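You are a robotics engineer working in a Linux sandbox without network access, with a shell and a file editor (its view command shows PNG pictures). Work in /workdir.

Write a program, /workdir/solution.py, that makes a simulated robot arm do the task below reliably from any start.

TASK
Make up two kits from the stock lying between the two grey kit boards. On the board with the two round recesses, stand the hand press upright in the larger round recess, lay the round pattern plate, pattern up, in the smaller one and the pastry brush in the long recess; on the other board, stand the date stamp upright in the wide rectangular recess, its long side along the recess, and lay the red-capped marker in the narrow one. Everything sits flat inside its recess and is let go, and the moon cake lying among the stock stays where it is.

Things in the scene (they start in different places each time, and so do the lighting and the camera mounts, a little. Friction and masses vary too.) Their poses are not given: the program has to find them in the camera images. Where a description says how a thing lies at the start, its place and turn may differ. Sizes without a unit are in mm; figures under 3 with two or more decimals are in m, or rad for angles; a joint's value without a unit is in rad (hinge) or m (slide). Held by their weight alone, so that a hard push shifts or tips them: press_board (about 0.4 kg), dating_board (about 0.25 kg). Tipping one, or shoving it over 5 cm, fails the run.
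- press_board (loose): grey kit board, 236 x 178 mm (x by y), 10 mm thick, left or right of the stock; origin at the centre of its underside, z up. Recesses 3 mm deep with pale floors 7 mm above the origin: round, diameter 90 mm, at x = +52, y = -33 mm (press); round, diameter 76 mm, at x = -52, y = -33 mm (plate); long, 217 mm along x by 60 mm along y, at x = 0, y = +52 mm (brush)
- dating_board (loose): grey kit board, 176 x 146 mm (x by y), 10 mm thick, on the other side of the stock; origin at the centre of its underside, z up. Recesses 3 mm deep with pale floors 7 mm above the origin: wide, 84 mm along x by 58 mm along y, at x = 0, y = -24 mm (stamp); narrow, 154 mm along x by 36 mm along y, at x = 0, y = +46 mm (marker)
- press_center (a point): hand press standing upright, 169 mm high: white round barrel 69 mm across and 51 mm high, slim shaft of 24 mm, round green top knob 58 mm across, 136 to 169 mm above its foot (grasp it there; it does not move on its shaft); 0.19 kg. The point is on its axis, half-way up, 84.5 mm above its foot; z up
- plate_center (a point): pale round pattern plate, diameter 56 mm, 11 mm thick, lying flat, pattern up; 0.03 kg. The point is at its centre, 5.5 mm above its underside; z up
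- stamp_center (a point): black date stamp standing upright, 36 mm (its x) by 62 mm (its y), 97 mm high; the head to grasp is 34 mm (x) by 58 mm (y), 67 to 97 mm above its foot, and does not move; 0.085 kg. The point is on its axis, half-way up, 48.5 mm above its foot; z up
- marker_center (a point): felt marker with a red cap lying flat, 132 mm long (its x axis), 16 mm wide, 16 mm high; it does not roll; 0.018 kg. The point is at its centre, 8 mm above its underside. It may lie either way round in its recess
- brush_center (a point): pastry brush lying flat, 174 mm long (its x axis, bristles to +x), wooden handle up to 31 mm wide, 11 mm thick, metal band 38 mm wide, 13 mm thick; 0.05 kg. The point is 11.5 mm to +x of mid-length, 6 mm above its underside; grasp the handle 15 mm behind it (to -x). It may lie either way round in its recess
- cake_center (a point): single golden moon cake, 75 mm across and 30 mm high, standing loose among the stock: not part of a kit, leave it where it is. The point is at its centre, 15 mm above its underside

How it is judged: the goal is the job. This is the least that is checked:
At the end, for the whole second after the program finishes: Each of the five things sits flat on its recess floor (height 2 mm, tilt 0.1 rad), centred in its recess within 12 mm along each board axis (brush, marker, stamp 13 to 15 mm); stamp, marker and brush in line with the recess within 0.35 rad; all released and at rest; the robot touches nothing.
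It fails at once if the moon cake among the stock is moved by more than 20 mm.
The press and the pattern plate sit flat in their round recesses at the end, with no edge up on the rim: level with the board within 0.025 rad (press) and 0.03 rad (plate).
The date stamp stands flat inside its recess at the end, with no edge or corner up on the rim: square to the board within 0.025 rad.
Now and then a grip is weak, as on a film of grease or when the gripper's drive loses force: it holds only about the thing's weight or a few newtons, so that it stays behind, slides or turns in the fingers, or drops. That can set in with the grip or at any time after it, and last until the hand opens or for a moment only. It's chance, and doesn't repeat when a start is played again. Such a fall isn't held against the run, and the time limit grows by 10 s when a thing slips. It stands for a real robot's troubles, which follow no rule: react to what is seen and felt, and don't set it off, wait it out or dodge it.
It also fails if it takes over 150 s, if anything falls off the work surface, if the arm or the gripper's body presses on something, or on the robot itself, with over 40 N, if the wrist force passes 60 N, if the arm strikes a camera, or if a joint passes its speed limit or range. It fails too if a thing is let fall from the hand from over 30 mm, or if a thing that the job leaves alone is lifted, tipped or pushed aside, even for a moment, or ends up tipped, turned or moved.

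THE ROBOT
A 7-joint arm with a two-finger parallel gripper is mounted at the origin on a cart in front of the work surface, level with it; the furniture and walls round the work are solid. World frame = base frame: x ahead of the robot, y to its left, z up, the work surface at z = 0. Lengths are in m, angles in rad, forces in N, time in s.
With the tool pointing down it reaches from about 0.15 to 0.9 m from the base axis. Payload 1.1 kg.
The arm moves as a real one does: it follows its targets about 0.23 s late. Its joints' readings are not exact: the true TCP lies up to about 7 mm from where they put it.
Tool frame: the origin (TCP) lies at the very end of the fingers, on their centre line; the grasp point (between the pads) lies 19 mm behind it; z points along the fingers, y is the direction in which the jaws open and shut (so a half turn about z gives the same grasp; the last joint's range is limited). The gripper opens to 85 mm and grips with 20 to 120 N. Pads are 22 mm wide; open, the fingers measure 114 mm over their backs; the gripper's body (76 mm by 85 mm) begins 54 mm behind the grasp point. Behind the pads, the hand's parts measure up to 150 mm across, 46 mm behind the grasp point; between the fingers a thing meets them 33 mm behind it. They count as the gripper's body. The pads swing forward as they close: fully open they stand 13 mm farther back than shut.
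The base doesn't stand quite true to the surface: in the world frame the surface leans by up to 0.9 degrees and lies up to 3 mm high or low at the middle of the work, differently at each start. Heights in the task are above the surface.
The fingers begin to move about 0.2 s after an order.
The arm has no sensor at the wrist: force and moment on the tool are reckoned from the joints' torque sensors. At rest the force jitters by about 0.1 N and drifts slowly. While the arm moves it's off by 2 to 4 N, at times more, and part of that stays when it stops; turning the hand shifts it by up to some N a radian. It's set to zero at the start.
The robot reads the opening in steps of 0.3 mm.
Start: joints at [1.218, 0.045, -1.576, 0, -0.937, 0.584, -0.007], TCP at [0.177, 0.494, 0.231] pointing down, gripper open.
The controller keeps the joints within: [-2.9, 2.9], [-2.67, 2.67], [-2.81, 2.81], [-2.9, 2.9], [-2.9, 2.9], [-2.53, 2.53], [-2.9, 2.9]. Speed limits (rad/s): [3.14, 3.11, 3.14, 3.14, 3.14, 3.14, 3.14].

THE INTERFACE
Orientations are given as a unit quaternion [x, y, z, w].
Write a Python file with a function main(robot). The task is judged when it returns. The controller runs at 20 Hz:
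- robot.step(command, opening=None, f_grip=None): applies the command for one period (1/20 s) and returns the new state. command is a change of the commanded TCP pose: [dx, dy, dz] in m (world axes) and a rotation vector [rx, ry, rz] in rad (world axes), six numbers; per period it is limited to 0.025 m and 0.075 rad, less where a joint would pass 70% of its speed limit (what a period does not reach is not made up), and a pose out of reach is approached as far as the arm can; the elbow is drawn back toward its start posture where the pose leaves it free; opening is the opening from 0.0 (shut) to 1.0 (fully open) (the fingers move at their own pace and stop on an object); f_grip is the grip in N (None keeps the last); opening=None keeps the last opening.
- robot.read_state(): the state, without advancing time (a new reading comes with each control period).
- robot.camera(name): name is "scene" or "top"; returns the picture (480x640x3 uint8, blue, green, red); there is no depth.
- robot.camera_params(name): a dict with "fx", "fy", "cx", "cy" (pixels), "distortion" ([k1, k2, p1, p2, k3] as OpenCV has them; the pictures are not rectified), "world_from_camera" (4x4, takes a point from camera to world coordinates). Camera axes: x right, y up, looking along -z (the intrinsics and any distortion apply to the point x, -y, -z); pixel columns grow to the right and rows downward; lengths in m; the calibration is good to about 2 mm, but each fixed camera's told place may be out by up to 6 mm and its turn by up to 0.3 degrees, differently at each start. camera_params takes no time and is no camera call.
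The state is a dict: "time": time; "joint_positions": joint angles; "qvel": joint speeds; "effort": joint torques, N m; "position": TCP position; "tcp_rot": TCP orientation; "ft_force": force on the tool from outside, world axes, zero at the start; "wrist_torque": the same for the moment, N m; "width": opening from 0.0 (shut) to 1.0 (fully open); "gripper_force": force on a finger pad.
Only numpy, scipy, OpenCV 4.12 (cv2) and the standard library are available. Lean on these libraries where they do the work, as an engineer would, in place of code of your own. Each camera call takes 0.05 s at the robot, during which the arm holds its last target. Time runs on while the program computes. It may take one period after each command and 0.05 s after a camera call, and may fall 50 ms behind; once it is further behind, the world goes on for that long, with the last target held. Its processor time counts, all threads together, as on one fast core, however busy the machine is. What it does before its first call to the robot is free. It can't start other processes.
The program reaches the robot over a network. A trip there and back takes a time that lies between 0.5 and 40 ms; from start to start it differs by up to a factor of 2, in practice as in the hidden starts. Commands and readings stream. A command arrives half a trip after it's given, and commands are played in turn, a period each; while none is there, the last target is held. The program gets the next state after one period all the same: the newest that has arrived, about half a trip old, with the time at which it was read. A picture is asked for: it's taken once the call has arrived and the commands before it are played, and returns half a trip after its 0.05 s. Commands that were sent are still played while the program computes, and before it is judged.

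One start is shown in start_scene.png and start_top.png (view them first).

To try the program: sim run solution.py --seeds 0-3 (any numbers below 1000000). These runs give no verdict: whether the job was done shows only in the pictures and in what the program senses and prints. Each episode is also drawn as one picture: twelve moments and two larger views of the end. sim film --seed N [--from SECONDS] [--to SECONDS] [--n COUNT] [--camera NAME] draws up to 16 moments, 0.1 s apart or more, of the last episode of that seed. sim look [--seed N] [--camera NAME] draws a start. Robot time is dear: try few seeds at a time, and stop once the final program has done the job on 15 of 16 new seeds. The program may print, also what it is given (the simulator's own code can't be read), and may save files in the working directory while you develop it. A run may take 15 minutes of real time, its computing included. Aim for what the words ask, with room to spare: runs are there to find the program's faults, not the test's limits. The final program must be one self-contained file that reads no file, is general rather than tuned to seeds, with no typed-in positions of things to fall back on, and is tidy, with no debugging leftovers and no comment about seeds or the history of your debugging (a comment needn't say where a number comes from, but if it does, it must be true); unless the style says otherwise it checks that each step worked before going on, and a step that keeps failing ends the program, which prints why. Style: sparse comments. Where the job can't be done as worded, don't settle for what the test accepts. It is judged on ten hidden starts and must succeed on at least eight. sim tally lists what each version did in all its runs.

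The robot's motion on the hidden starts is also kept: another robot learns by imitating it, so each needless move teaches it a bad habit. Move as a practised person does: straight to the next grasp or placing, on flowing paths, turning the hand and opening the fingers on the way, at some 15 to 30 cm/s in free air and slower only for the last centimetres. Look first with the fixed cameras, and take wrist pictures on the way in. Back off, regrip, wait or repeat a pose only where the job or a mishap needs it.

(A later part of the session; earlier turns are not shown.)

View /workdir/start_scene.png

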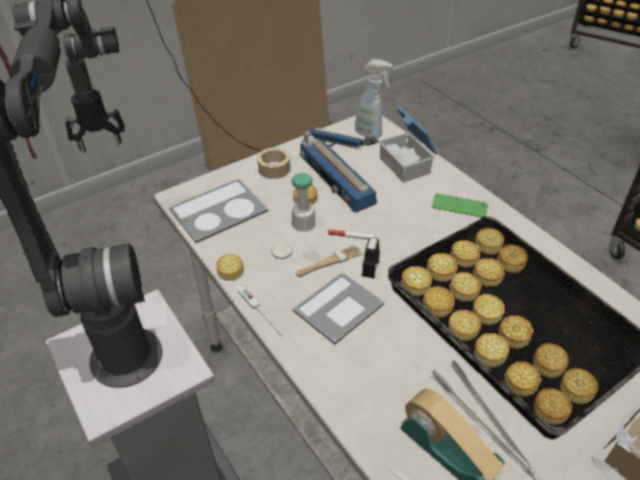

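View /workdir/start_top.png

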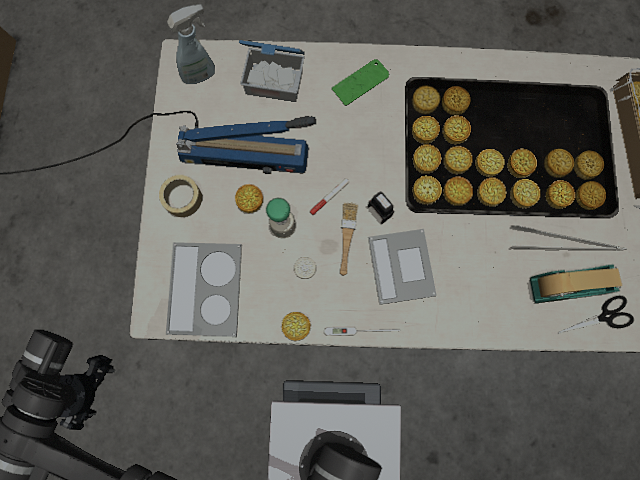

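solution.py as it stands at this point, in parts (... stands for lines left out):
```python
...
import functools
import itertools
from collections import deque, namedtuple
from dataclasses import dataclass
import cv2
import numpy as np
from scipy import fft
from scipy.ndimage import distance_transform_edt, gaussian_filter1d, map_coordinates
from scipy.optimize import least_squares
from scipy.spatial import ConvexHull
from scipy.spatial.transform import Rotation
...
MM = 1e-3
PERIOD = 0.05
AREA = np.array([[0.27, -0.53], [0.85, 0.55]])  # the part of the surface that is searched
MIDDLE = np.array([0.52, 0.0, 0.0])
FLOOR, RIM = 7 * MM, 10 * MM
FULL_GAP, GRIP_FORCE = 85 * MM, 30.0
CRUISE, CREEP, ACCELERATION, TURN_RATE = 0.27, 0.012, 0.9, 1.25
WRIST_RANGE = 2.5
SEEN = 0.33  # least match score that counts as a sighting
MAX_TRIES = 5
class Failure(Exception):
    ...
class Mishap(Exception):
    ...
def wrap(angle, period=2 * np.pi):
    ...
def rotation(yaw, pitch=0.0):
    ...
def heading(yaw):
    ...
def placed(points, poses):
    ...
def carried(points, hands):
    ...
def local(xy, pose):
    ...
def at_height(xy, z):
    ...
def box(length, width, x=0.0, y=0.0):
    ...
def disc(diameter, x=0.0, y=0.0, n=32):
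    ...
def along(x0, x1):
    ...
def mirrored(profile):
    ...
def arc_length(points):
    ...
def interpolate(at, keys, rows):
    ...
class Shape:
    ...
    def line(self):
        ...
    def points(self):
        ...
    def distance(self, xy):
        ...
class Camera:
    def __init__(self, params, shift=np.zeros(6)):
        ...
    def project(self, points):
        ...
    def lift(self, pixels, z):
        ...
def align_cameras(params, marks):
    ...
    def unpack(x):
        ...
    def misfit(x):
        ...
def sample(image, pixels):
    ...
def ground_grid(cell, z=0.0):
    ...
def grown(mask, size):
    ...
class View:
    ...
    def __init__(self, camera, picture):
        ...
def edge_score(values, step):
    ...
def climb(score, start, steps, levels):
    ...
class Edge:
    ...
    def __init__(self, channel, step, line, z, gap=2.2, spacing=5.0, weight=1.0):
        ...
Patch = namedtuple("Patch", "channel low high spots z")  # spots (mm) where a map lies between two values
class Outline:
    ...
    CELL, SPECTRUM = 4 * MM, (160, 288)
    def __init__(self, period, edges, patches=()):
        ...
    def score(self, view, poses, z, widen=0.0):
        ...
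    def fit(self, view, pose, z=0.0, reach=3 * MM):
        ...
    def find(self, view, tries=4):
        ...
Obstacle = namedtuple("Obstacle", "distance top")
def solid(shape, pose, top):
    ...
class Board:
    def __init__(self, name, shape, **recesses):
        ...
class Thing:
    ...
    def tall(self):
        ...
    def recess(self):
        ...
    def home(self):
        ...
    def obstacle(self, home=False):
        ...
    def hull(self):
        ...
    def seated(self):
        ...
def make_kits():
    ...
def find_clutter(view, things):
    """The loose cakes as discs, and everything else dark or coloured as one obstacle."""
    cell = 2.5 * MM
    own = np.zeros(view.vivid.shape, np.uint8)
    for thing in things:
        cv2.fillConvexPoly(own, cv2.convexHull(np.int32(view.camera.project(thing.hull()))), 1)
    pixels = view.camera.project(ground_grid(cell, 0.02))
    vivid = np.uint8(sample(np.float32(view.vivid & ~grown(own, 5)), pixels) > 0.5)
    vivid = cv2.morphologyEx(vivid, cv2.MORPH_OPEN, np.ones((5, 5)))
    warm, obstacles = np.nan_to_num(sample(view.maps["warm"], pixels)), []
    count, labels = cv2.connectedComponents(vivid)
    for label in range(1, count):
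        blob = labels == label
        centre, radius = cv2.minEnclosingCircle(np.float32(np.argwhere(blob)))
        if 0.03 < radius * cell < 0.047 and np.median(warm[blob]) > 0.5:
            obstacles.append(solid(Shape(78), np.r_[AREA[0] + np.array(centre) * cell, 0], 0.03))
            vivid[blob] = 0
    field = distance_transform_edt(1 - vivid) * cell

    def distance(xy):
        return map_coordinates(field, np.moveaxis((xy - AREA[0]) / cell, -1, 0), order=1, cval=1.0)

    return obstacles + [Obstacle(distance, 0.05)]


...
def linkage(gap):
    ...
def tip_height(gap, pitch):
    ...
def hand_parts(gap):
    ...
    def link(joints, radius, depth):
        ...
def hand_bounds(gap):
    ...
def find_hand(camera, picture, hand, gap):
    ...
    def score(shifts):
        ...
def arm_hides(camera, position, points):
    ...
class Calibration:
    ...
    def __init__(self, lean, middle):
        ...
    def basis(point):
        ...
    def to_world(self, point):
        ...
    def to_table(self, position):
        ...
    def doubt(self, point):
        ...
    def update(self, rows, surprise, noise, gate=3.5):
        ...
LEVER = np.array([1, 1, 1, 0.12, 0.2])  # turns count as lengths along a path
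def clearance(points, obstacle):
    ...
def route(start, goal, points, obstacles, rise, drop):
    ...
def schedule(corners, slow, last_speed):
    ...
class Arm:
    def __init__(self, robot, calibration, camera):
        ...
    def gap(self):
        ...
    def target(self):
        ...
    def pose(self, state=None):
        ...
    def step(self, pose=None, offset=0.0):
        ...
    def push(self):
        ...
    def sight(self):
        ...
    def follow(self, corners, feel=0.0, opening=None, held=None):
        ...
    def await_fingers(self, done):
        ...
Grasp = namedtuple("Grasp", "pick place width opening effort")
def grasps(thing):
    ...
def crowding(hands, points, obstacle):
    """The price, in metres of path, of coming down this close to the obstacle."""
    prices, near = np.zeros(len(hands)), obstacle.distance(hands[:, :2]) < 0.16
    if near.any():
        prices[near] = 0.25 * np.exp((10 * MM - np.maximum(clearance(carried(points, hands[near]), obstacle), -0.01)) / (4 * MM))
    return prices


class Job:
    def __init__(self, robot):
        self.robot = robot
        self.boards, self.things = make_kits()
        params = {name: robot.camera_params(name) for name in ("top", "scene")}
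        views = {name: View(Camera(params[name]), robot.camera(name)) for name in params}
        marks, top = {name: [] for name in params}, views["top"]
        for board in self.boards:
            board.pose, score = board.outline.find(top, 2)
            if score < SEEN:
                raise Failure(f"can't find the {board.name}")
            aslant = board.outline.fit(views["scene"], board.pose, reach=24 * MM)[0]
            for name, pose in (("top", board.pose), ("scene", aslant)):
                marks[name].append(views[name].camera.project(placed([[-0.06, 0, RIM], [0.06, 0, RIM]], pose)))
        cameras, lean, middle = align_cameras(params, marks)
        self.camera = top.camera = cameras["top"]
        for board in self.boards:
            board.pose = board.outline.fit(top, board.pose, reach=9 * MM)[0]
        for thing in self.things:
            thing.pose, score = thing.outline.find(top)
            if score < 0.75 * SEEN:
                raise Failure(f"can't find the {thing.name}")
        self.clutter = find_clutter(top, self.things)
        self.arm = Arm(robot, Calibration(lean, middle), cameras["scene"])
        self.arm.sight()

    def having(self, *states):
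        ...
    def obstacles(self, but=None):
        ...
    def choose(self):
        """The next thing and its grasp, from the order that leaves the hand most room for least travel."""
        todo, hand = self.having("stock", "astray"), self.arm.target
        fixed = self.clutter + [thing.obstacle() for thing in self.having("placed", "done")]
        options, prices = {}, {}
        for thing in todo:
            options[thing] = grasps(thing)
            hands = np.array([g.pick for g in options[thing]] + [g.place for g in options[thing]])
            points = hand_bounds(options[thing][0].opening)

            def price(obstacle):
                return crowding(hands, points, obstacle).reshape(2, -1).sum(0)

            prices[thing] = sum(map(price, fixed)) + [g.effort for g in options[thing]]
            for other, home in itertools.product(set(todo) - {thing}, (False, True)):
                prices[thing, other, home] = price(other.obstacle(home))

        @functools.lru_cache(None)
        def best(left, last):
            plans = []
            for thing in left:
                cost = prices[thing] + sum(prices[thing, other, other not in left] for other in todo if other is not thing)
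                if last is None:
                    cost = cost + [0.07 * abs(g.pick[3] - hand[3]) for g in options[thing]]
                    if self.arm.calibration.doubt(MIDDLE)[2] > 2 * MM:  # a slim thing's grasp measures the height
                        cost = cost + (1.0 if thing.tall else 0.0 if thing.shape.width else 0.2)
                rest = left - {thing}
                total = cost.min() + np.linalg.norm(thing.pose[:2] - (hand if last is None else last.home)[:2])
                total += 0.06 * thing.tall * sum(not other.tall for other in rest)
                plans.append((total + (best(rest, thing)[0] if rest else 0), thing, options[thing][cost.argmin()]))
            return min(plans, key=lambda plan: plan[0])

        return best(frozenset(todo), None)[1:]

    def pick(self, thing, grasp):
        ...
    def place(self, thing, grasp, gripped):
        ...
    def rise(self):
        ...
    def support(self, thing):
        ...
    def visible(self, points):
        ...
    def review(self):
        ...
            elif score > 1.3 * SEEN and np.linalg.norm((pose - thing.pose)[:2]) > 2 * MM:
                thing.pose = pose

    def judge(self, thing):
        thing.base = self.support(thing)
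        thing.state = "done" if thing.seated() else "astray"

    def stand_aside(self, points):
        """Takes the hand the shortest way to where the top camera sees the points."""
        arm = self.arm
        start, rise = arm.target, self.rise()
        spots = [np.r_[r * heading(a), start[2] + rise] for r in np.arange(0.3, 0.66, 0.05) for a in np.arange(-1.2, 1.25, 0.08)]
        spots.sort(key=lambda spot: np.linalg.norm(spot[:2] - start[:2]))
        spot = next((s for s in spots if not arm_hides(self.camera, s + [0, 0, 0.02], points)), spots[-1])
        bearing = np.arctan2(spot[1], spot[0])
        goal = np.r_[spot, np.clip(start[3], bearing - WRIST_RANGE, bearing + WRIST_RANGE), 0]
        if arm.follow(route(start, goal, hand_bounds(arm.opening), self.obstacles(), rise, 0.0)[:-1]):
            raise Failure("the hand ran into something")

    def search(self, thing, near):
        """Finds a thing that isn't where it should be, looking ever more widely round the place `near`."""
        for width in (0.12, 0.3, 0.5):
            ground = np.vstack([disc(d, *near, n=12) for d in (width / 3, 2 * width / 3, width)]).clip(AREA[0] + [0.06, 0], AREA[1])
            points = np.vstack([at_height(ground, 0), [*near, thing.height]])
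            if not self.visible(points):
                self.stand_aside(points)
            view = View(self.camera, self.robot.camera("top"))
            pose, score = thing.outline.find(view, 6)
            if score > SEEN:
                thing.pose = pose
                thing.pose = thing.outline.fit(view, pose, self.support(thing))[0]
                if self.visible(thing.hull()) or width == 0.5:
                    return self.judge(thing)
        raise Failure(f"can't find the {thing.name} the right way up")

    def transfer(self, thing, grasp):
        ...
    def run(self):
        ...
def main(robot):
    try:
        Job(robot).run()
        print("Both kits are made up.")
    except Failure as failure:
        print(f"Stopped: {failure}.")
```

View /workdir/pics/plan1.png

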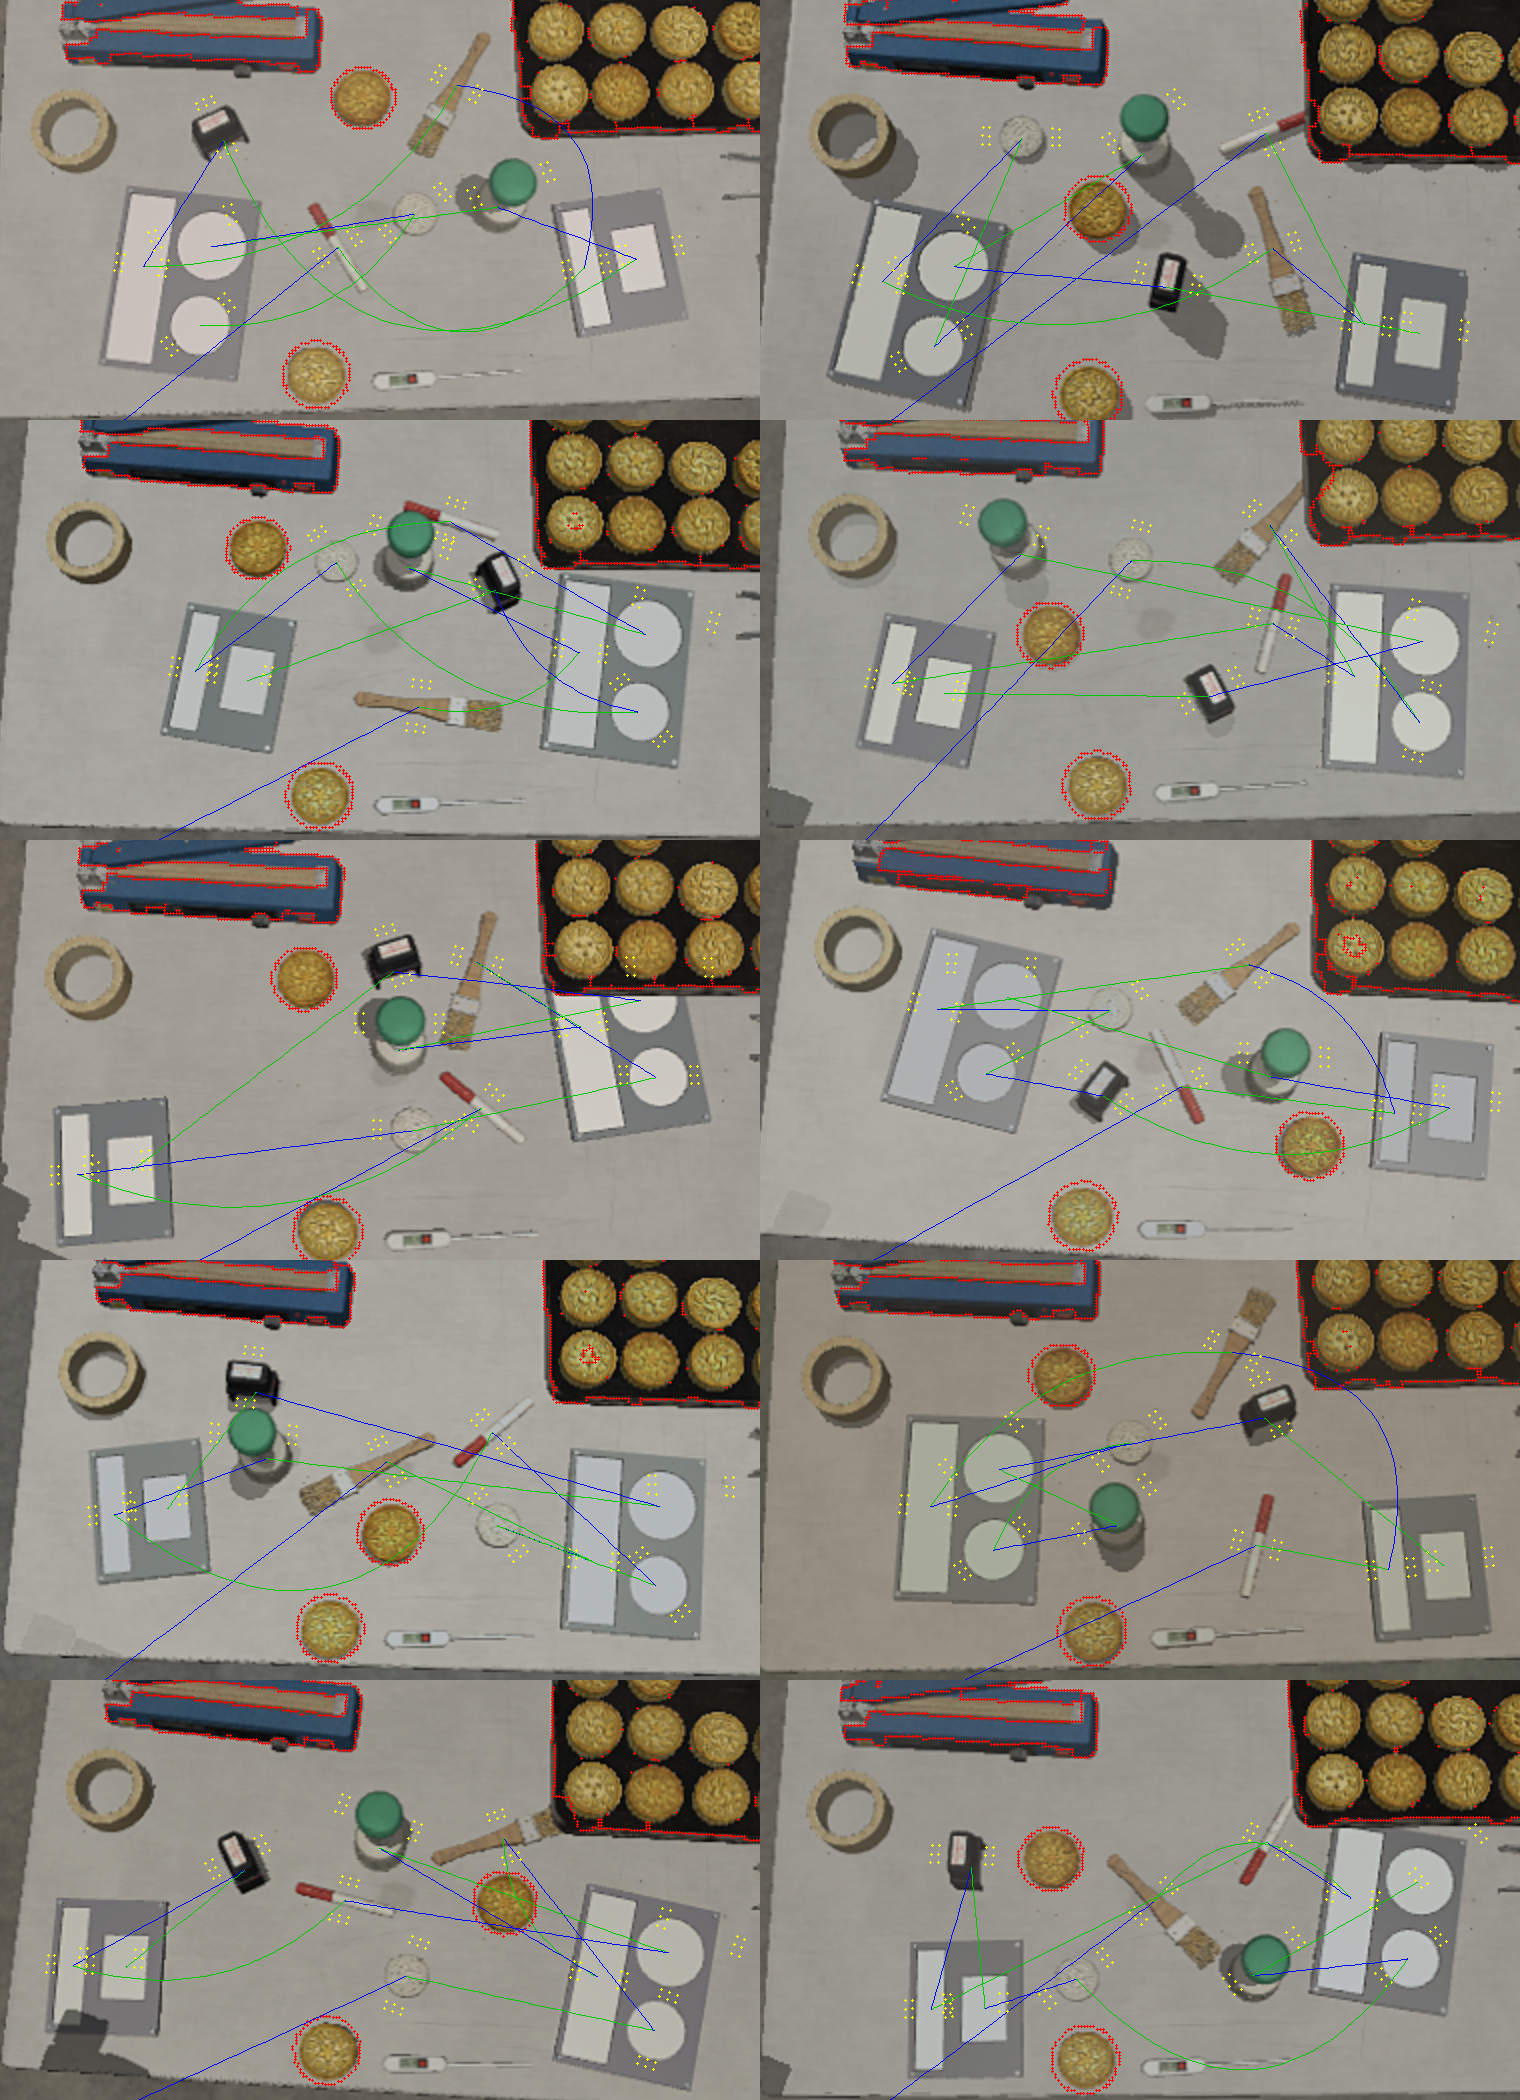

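```bash
cd /workdir; python3 - <<'E'
s=open('solution.py').read()
s=s.replace("cv2.MORPH_OPEN, np.ones((5, 5)))","cv2.MORPH_OPEN, np.ones((3, 3)))")
s=s.replace('''        if 0.03 < radius * cell < 0.047 and''','''        if radius * cell < 0.015:
            vivid[blob] = 0
        elif 0.03 < radius * cell < 0.047 and blob.sum() > 2 * radius ** 2 and''')
s=s.replace('''class Job:''','''def detour(start, goal, load, obstacle):
    """The rough price of getting past an obstacle that stands higher than the hand would travel."""
    reach = 0.02 + (max(load.shape.length * MM / 2, 0.05) if load else 0.05)
    blocked = obstacle.distance(np.linspace(start[:2], goal[:2], 16)[2:-2]).min() < reach
    return blocked * max(obstacle.top - 0.04, 0) * (1.5 if load else 0.7)


class Job:''')
s=s.replace('''                prices[thing, other, home] = price(other.obstacle(home))
''','''                obstacle = other.obstacle(home)
                prices[thing, other, home] = price(obstacle) + detour(thing.pose, thing.home, thing, obstacle)
''')
s=s.replace('''                total = cost.min() + np.linalg.norm(thing.pose[:2] - (hand if last is None else last.home)[:2])
''','''                start = hand if last is None else last.home
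                total = cost.min() + np.linalg.norm(thing.pose[:2] - start[:2])
                if last and not last.tall and not thing.tall:
                    total += sum(detour(start, thing.pose, None, other.obstacle()) for other in rest if other.tall)
''')
s=s.replace('''            prices[thing] = sum(map(price, fixed)) + [g.effort for g in options[thing]]
''','''            prices[thing] = sum(map(price, fixed)) + [g.effort for g in options[thing]]
            prices[thing] += sum(detour(thing.pose, thing.home, thing, obstacle) for obstacle in fixed)
''')
s=s.replace('''        Job(robot).run()
        print("Both kits are made up.")
''','''        job = Job(robot)
        job.run()
        offsets = (f"{t.name} {np.linalg.norm(local(t.pose, t.home)) / MM:.1f}" for t in job.things)
        print(f"Both kits are made up. Seen off centre, in mm: {', '.join(offsets)}.")
''')
s=s.replace('''        self.boards, self.things = make_kits()
        params =''','''        self.boards, self.things = make_kits()
        params =''')
open('solution.py','w').write(s)
E
cat > dev/wrap_tail.py <<'E'

import pickle, hashlib, time, traceback
np.set_printoptions(precision=2, suppress=True, linewidth=200)
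_main = main
LOG, PICS, EV = [], [], []
class Spy:
    def __init__(s, r): s.r = r; s.hook = None
    def step(s, c, o=None, f=None):
        if HOOK: o = HOOK(s, o)
        st = s.r.step(c, o, f); LOG.append((dict(st), np.array(c), o)); return st
    def read_state(s): return s.r.read_state()
    def camera_params(s, n): return s.r.camera_params(n)
    def camera(s, n):
        a = dict(s.r.read_state()); p = s.r.camera(n); PICS.append((n, a, dict(s.r.read_state()), p)); return p
HOOK = None
def now(): return LOG[-1][0]['time'] if LOG else 0
def ev(*a): EV.append(' '.join([f'{now():.2f}'] + [str(x) for x in a]))
_u = Calibration.update
def upd(s, rows, sur, noise, gate=3.5):
    m = s.mean.copy(); _u(s, rows, sur, noise, gate)
    ev('  cal', np.array(sur) * (1000 if np.ndim(sur) == 0 else 1), 'sd', np.sqrt(np.diag(np.atleast_2d(noise))) * (1000 if np.ndim(sur) == 0 else 1), 'REJ' if (m == s.mean).all() else '', s.mean[::4] * 1000)
Calibration.update = upd
_fh = find_hand
def find_hand(*a):
    r = _fh(*a); ev('  hand', round(float(r[1]), 2)); return r
def trace(cls, name, show):
    f = getattr(cls, name)
    def g(s, *a, **k):
        r = f(s, *a, **k); ev(name, show(s, r, *a)); return r
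    setattr(cls, name, g)
JOB = []
trace(Job, 'choose', lambda s, r: (JOB.append(s), f'{r[0].name} {r[1].pick} {r[1].place}')[1])
trace(Job, 'pick', lambda s, r, t, g: f'gap {s.arm.gap*1e3:.1f} f {r["gripper_force"]:.0f} off {(s.arm.pose()-g.pick)*1e3}')
trace(Job, 'judge', lambda s, r, t: f'{t.name} {t.state} {local(t.pose,t.home)*1e3} {wrap(t.pose[2]-t.home[2],np.pi):.3f}')
trace(Job, 'stand_aside', lambda s, r, p: s.arm.target)
trace(Arm, 'follow', lambda s, r, *a: r)
def main(robot):
    r = Spy(robot)
    try: _main(r)
    except Exception: traceback.print_exc(); print(traceback.format_exc())
    r.camera('top'); r.camera('scene')
    P = {c: robot.camera_params(c) for c in ('top', 'scene')}
    h = hashlib.md5(np.array(P['top']['world_from_camera']).tobytes()).hexdigest()[:6]
    j = JOB[0] if JOB else None
    extra = j and dict(cams={'top': vars(j.camera), 'scene': vars(j.arm.camera)}, boards={b.name: b.pose for b in j.boards}, things={t.name: (t.pose, t.home) for t in j.things}, cal=vars(j.arm.calibration))
    pickle.dump((LOG, PICS, P, EV, extra), open(f'/workdir/data/run_{h}.pkl', 'wb'))
    open(f'/workdir/data/run_{h}.txt', 'w').write('\n'.join(EV) + '\n'); print('log', h)
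E
cat > dev/go.sh <<'E'
cd /workdir; cat solution.py dev/wrap_tail.py $2 > dev/wrapped.py; sim run dev/wrapped.py --seeds $1
E
export OMP_NUM_THREADS=1 OPENBLAS_NUM_THREADS=1; python3 dev/fake.py; bash dev/go.sh 0; cat data/run_0d0807.txt
```

```text
0 2.09s cakes 2: ma(c17,99 h224,42) pl(c67,99 h48,117) pr(c99,99 h177,42) br(c31,21 h201,196) st(c99,99 h123,43) T31 plan0.13
1 1.78s cakes 2: br(c48,96 h227,50) pr(c99,99 h186,50) ma(c95,99 h201,117) st(c99,99 h115,42) pl(c93,23 h129,42) T30 plan0.12
2 1.53s cakes 2: ma(c15,96 h224,50) br(c63,99 h48,117) pl(c57,23 h45,56) pr(c99,99 h177,50) st(c77,99 h201,50) T30 plan0.13
3 1.72s cakes 2: br(c23,47 h228,50) pl(c30,20 h45,42) pr(c99,99 h177,42) ma(c43,99 h201,50) st(c99,99 h115,42) T28 plan0.13
4 1.45s cakes 2: ma(c38,41 h226,42) pl(c17,99 h48,117) st(c99,99 h112,43) br(c99,30 h129,50) pr(c99,99 h186,42) T30 plan0.11
5 1.77s cakes 2: br(c54,95 h221,50) pl(c32,15 h47,50) ma(c64,99 h68,117) st(c99,99 h115,42) pr(c99,99 h184,70) T29 plan0.13
6 1.33s cakes 2: ma(c13,99 h225,50) pl(c21,78 h48,72) br(c16,30 h47,50) pr(c99,99 h186,42) st(c66,99 h201,43) T28 plan0.12
7 1.43s cakes 2: pl(c67,99 h222,47) pr(c99,99 h177,50) ma(c28,99 h201,50) st(c99,99 h115,42) br(c84,21 h129,50) T32 plan0.14
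8 1.65s cakes 2: ma(c17,92 h227,42) br(c12,99 h48,70) pr(c99,99 h185,42) pl(c37,15 h201,42) st(c99,99 h112,43) T28 plan0.14
9 1.54s cakes 2: pl(c22,99 h230,70) br(c63,48 h43,42) pr(c99,99 h186,42) ma(c47,99 h201,70) st(c99,99 h115,42) T30 plan0.12
10 1.53s cakes 2: br(c30,99 h224,50) pl(c34,33 h45,42) ma(c95,54 h44,42) pr(c99,99 h187,42) st(c44,99 h201,43) T31 plan0.13
11 1.83s cakes 2: ma(c28,35 h231,70) br(c48,99 h48,117) pl(c52,20 h45,42) pr(c99,99 h177,50) st(c99,99 h201,43) T30 plan0.12
12 1.44s cakes 2: br(c82,43 h234,42) pr(c99,99 h186,117) ma(c38,99 h201,70) pl(c25,23 h48,42) st(c99,99 h107,42) T30 plan0.12
13 1.91s cakes 2: pl(c56,99 h227,42) br(c26,36 h48,70 P) ma(c58,99 h45,117) pr(c99,99 h187,42) st(c99,99 h201,50) T30 plan0.12
14 1.50s cakes 2: pl(c20,63 h233,42) br(c15,24 h67,70) pr(c99,99 h186,70) ma(c96,99 h201,50) st(c99,99 h115,50) T30 plan0.12
15 1.81s cakes 2: br(c44,99 h225,42) pl(c30,35 h45,42) pr(c99,99 h177,42) ma(c25,43 h201,50) st(c75,99 h115,50) T31 plan0.12
16 1.43s cakes 2: br(c16,69 h228,50) pl(c40,26 h45,42) pr(c99,99 h177,50) ma(c70,99 h201,50) st(c99,99 h115,42) T31 plan0.14
17 1.81s cakes 2: ma(c71,99 h224,42) st(c99,99 h115,43) br(c48,99 h129,70) pl(c28,20 h47,42) pr(c99,99 h177,42) T28 plan0.13
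18 1.48s cakes 2: pl(c36,99 h225,42) br(c9,36 h46,50) pr(c99,99 h185,50) ma(c65,99 h201,42) st(c99,99 h115,42) T30 plan0.13
19 1.31s cakes 2: br(c80,71 h227,70) pr(c99,99 h186,42) ma(c25,99 h201,50) st(c99,99 h115,42) pl(c32,23 h129,50) T28 plan0.10
seed 0: stopped at 14.45 s: the force at the wrist passed 60 N (14.45 s, 0.23 s of it while the program computed)
  peaks (forces smoothed over 0.04 s; joint_speed as a share of its limit): {'wrist_N': 60.73, 'joint_speed': 0.2}
  printed:
    The plate couldn't be reached; looking for it again.
seed 0 drawn, picture: /workdir/pics/film_22_0.png
1 run
cat: data/run_0d0807.txt: No such file or directory
```

View /workdir/pics/film_22_0.png

```bash
cd /workdir; sim film --seed 0 --from 7 --to 14.4 --n 16; ls data
```

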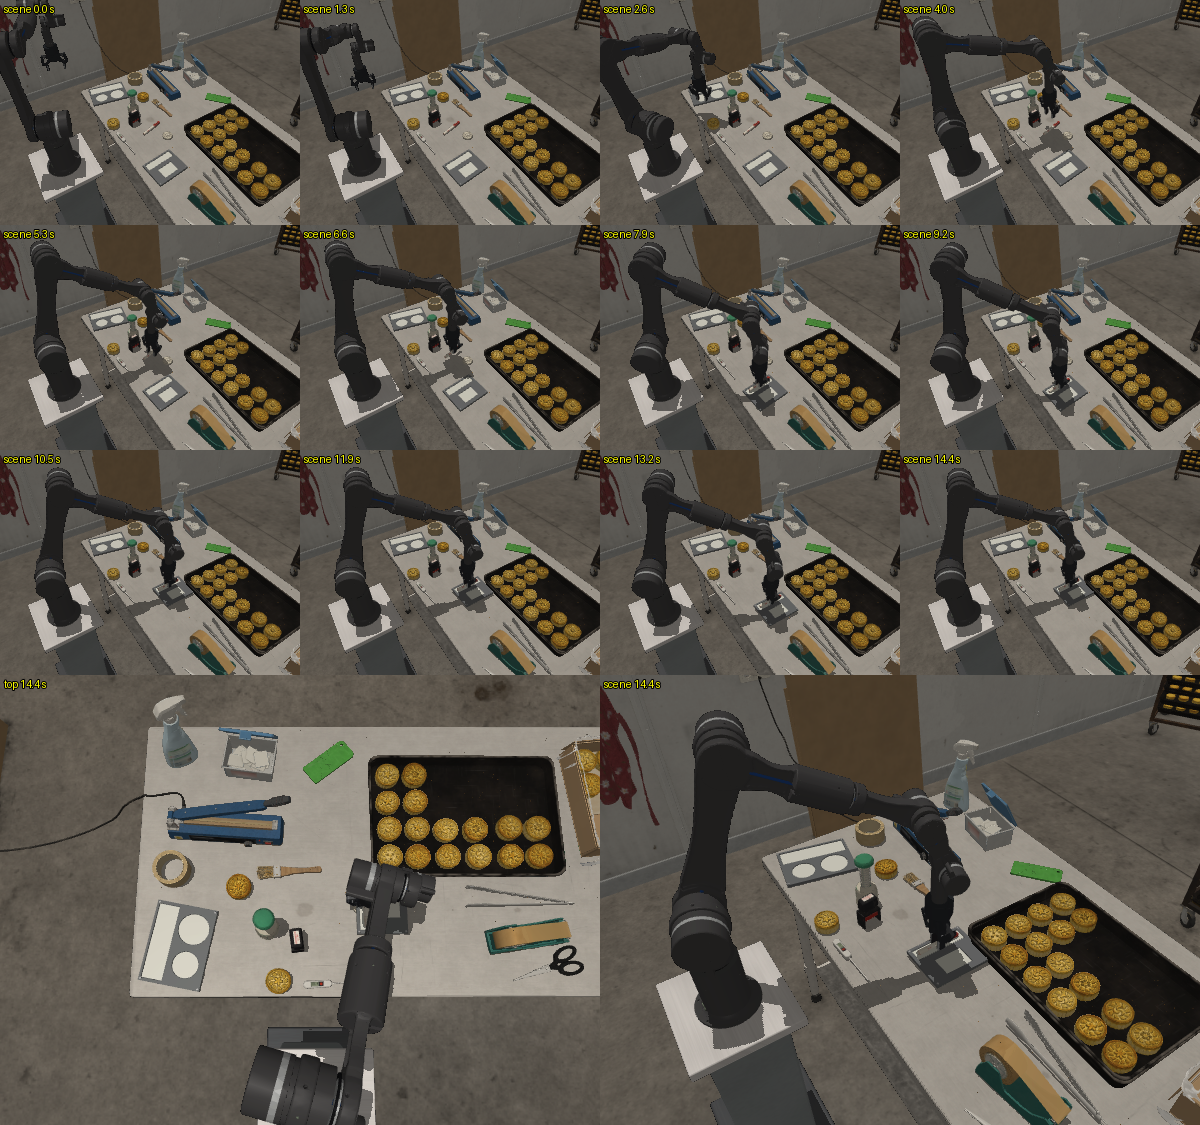

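```text
picture: /workdir/pics/part_0_0.png
cams.pkl
ex1.pkl
s0.pkl
s1.pkl
s10.pkl
s11.pkl
s12.pkl
s13.pkl
s14.pkl
s15.pkl
s16.pkl
s17.pkl
s18.pkl
s19.pkl
s2.pkl
s3.pkl
s4.pkl
s5.pkl
s6.pkl
s7.pkl
s8.pkl
s9.pkl
```

View /workdir/pics/part_0_0.png

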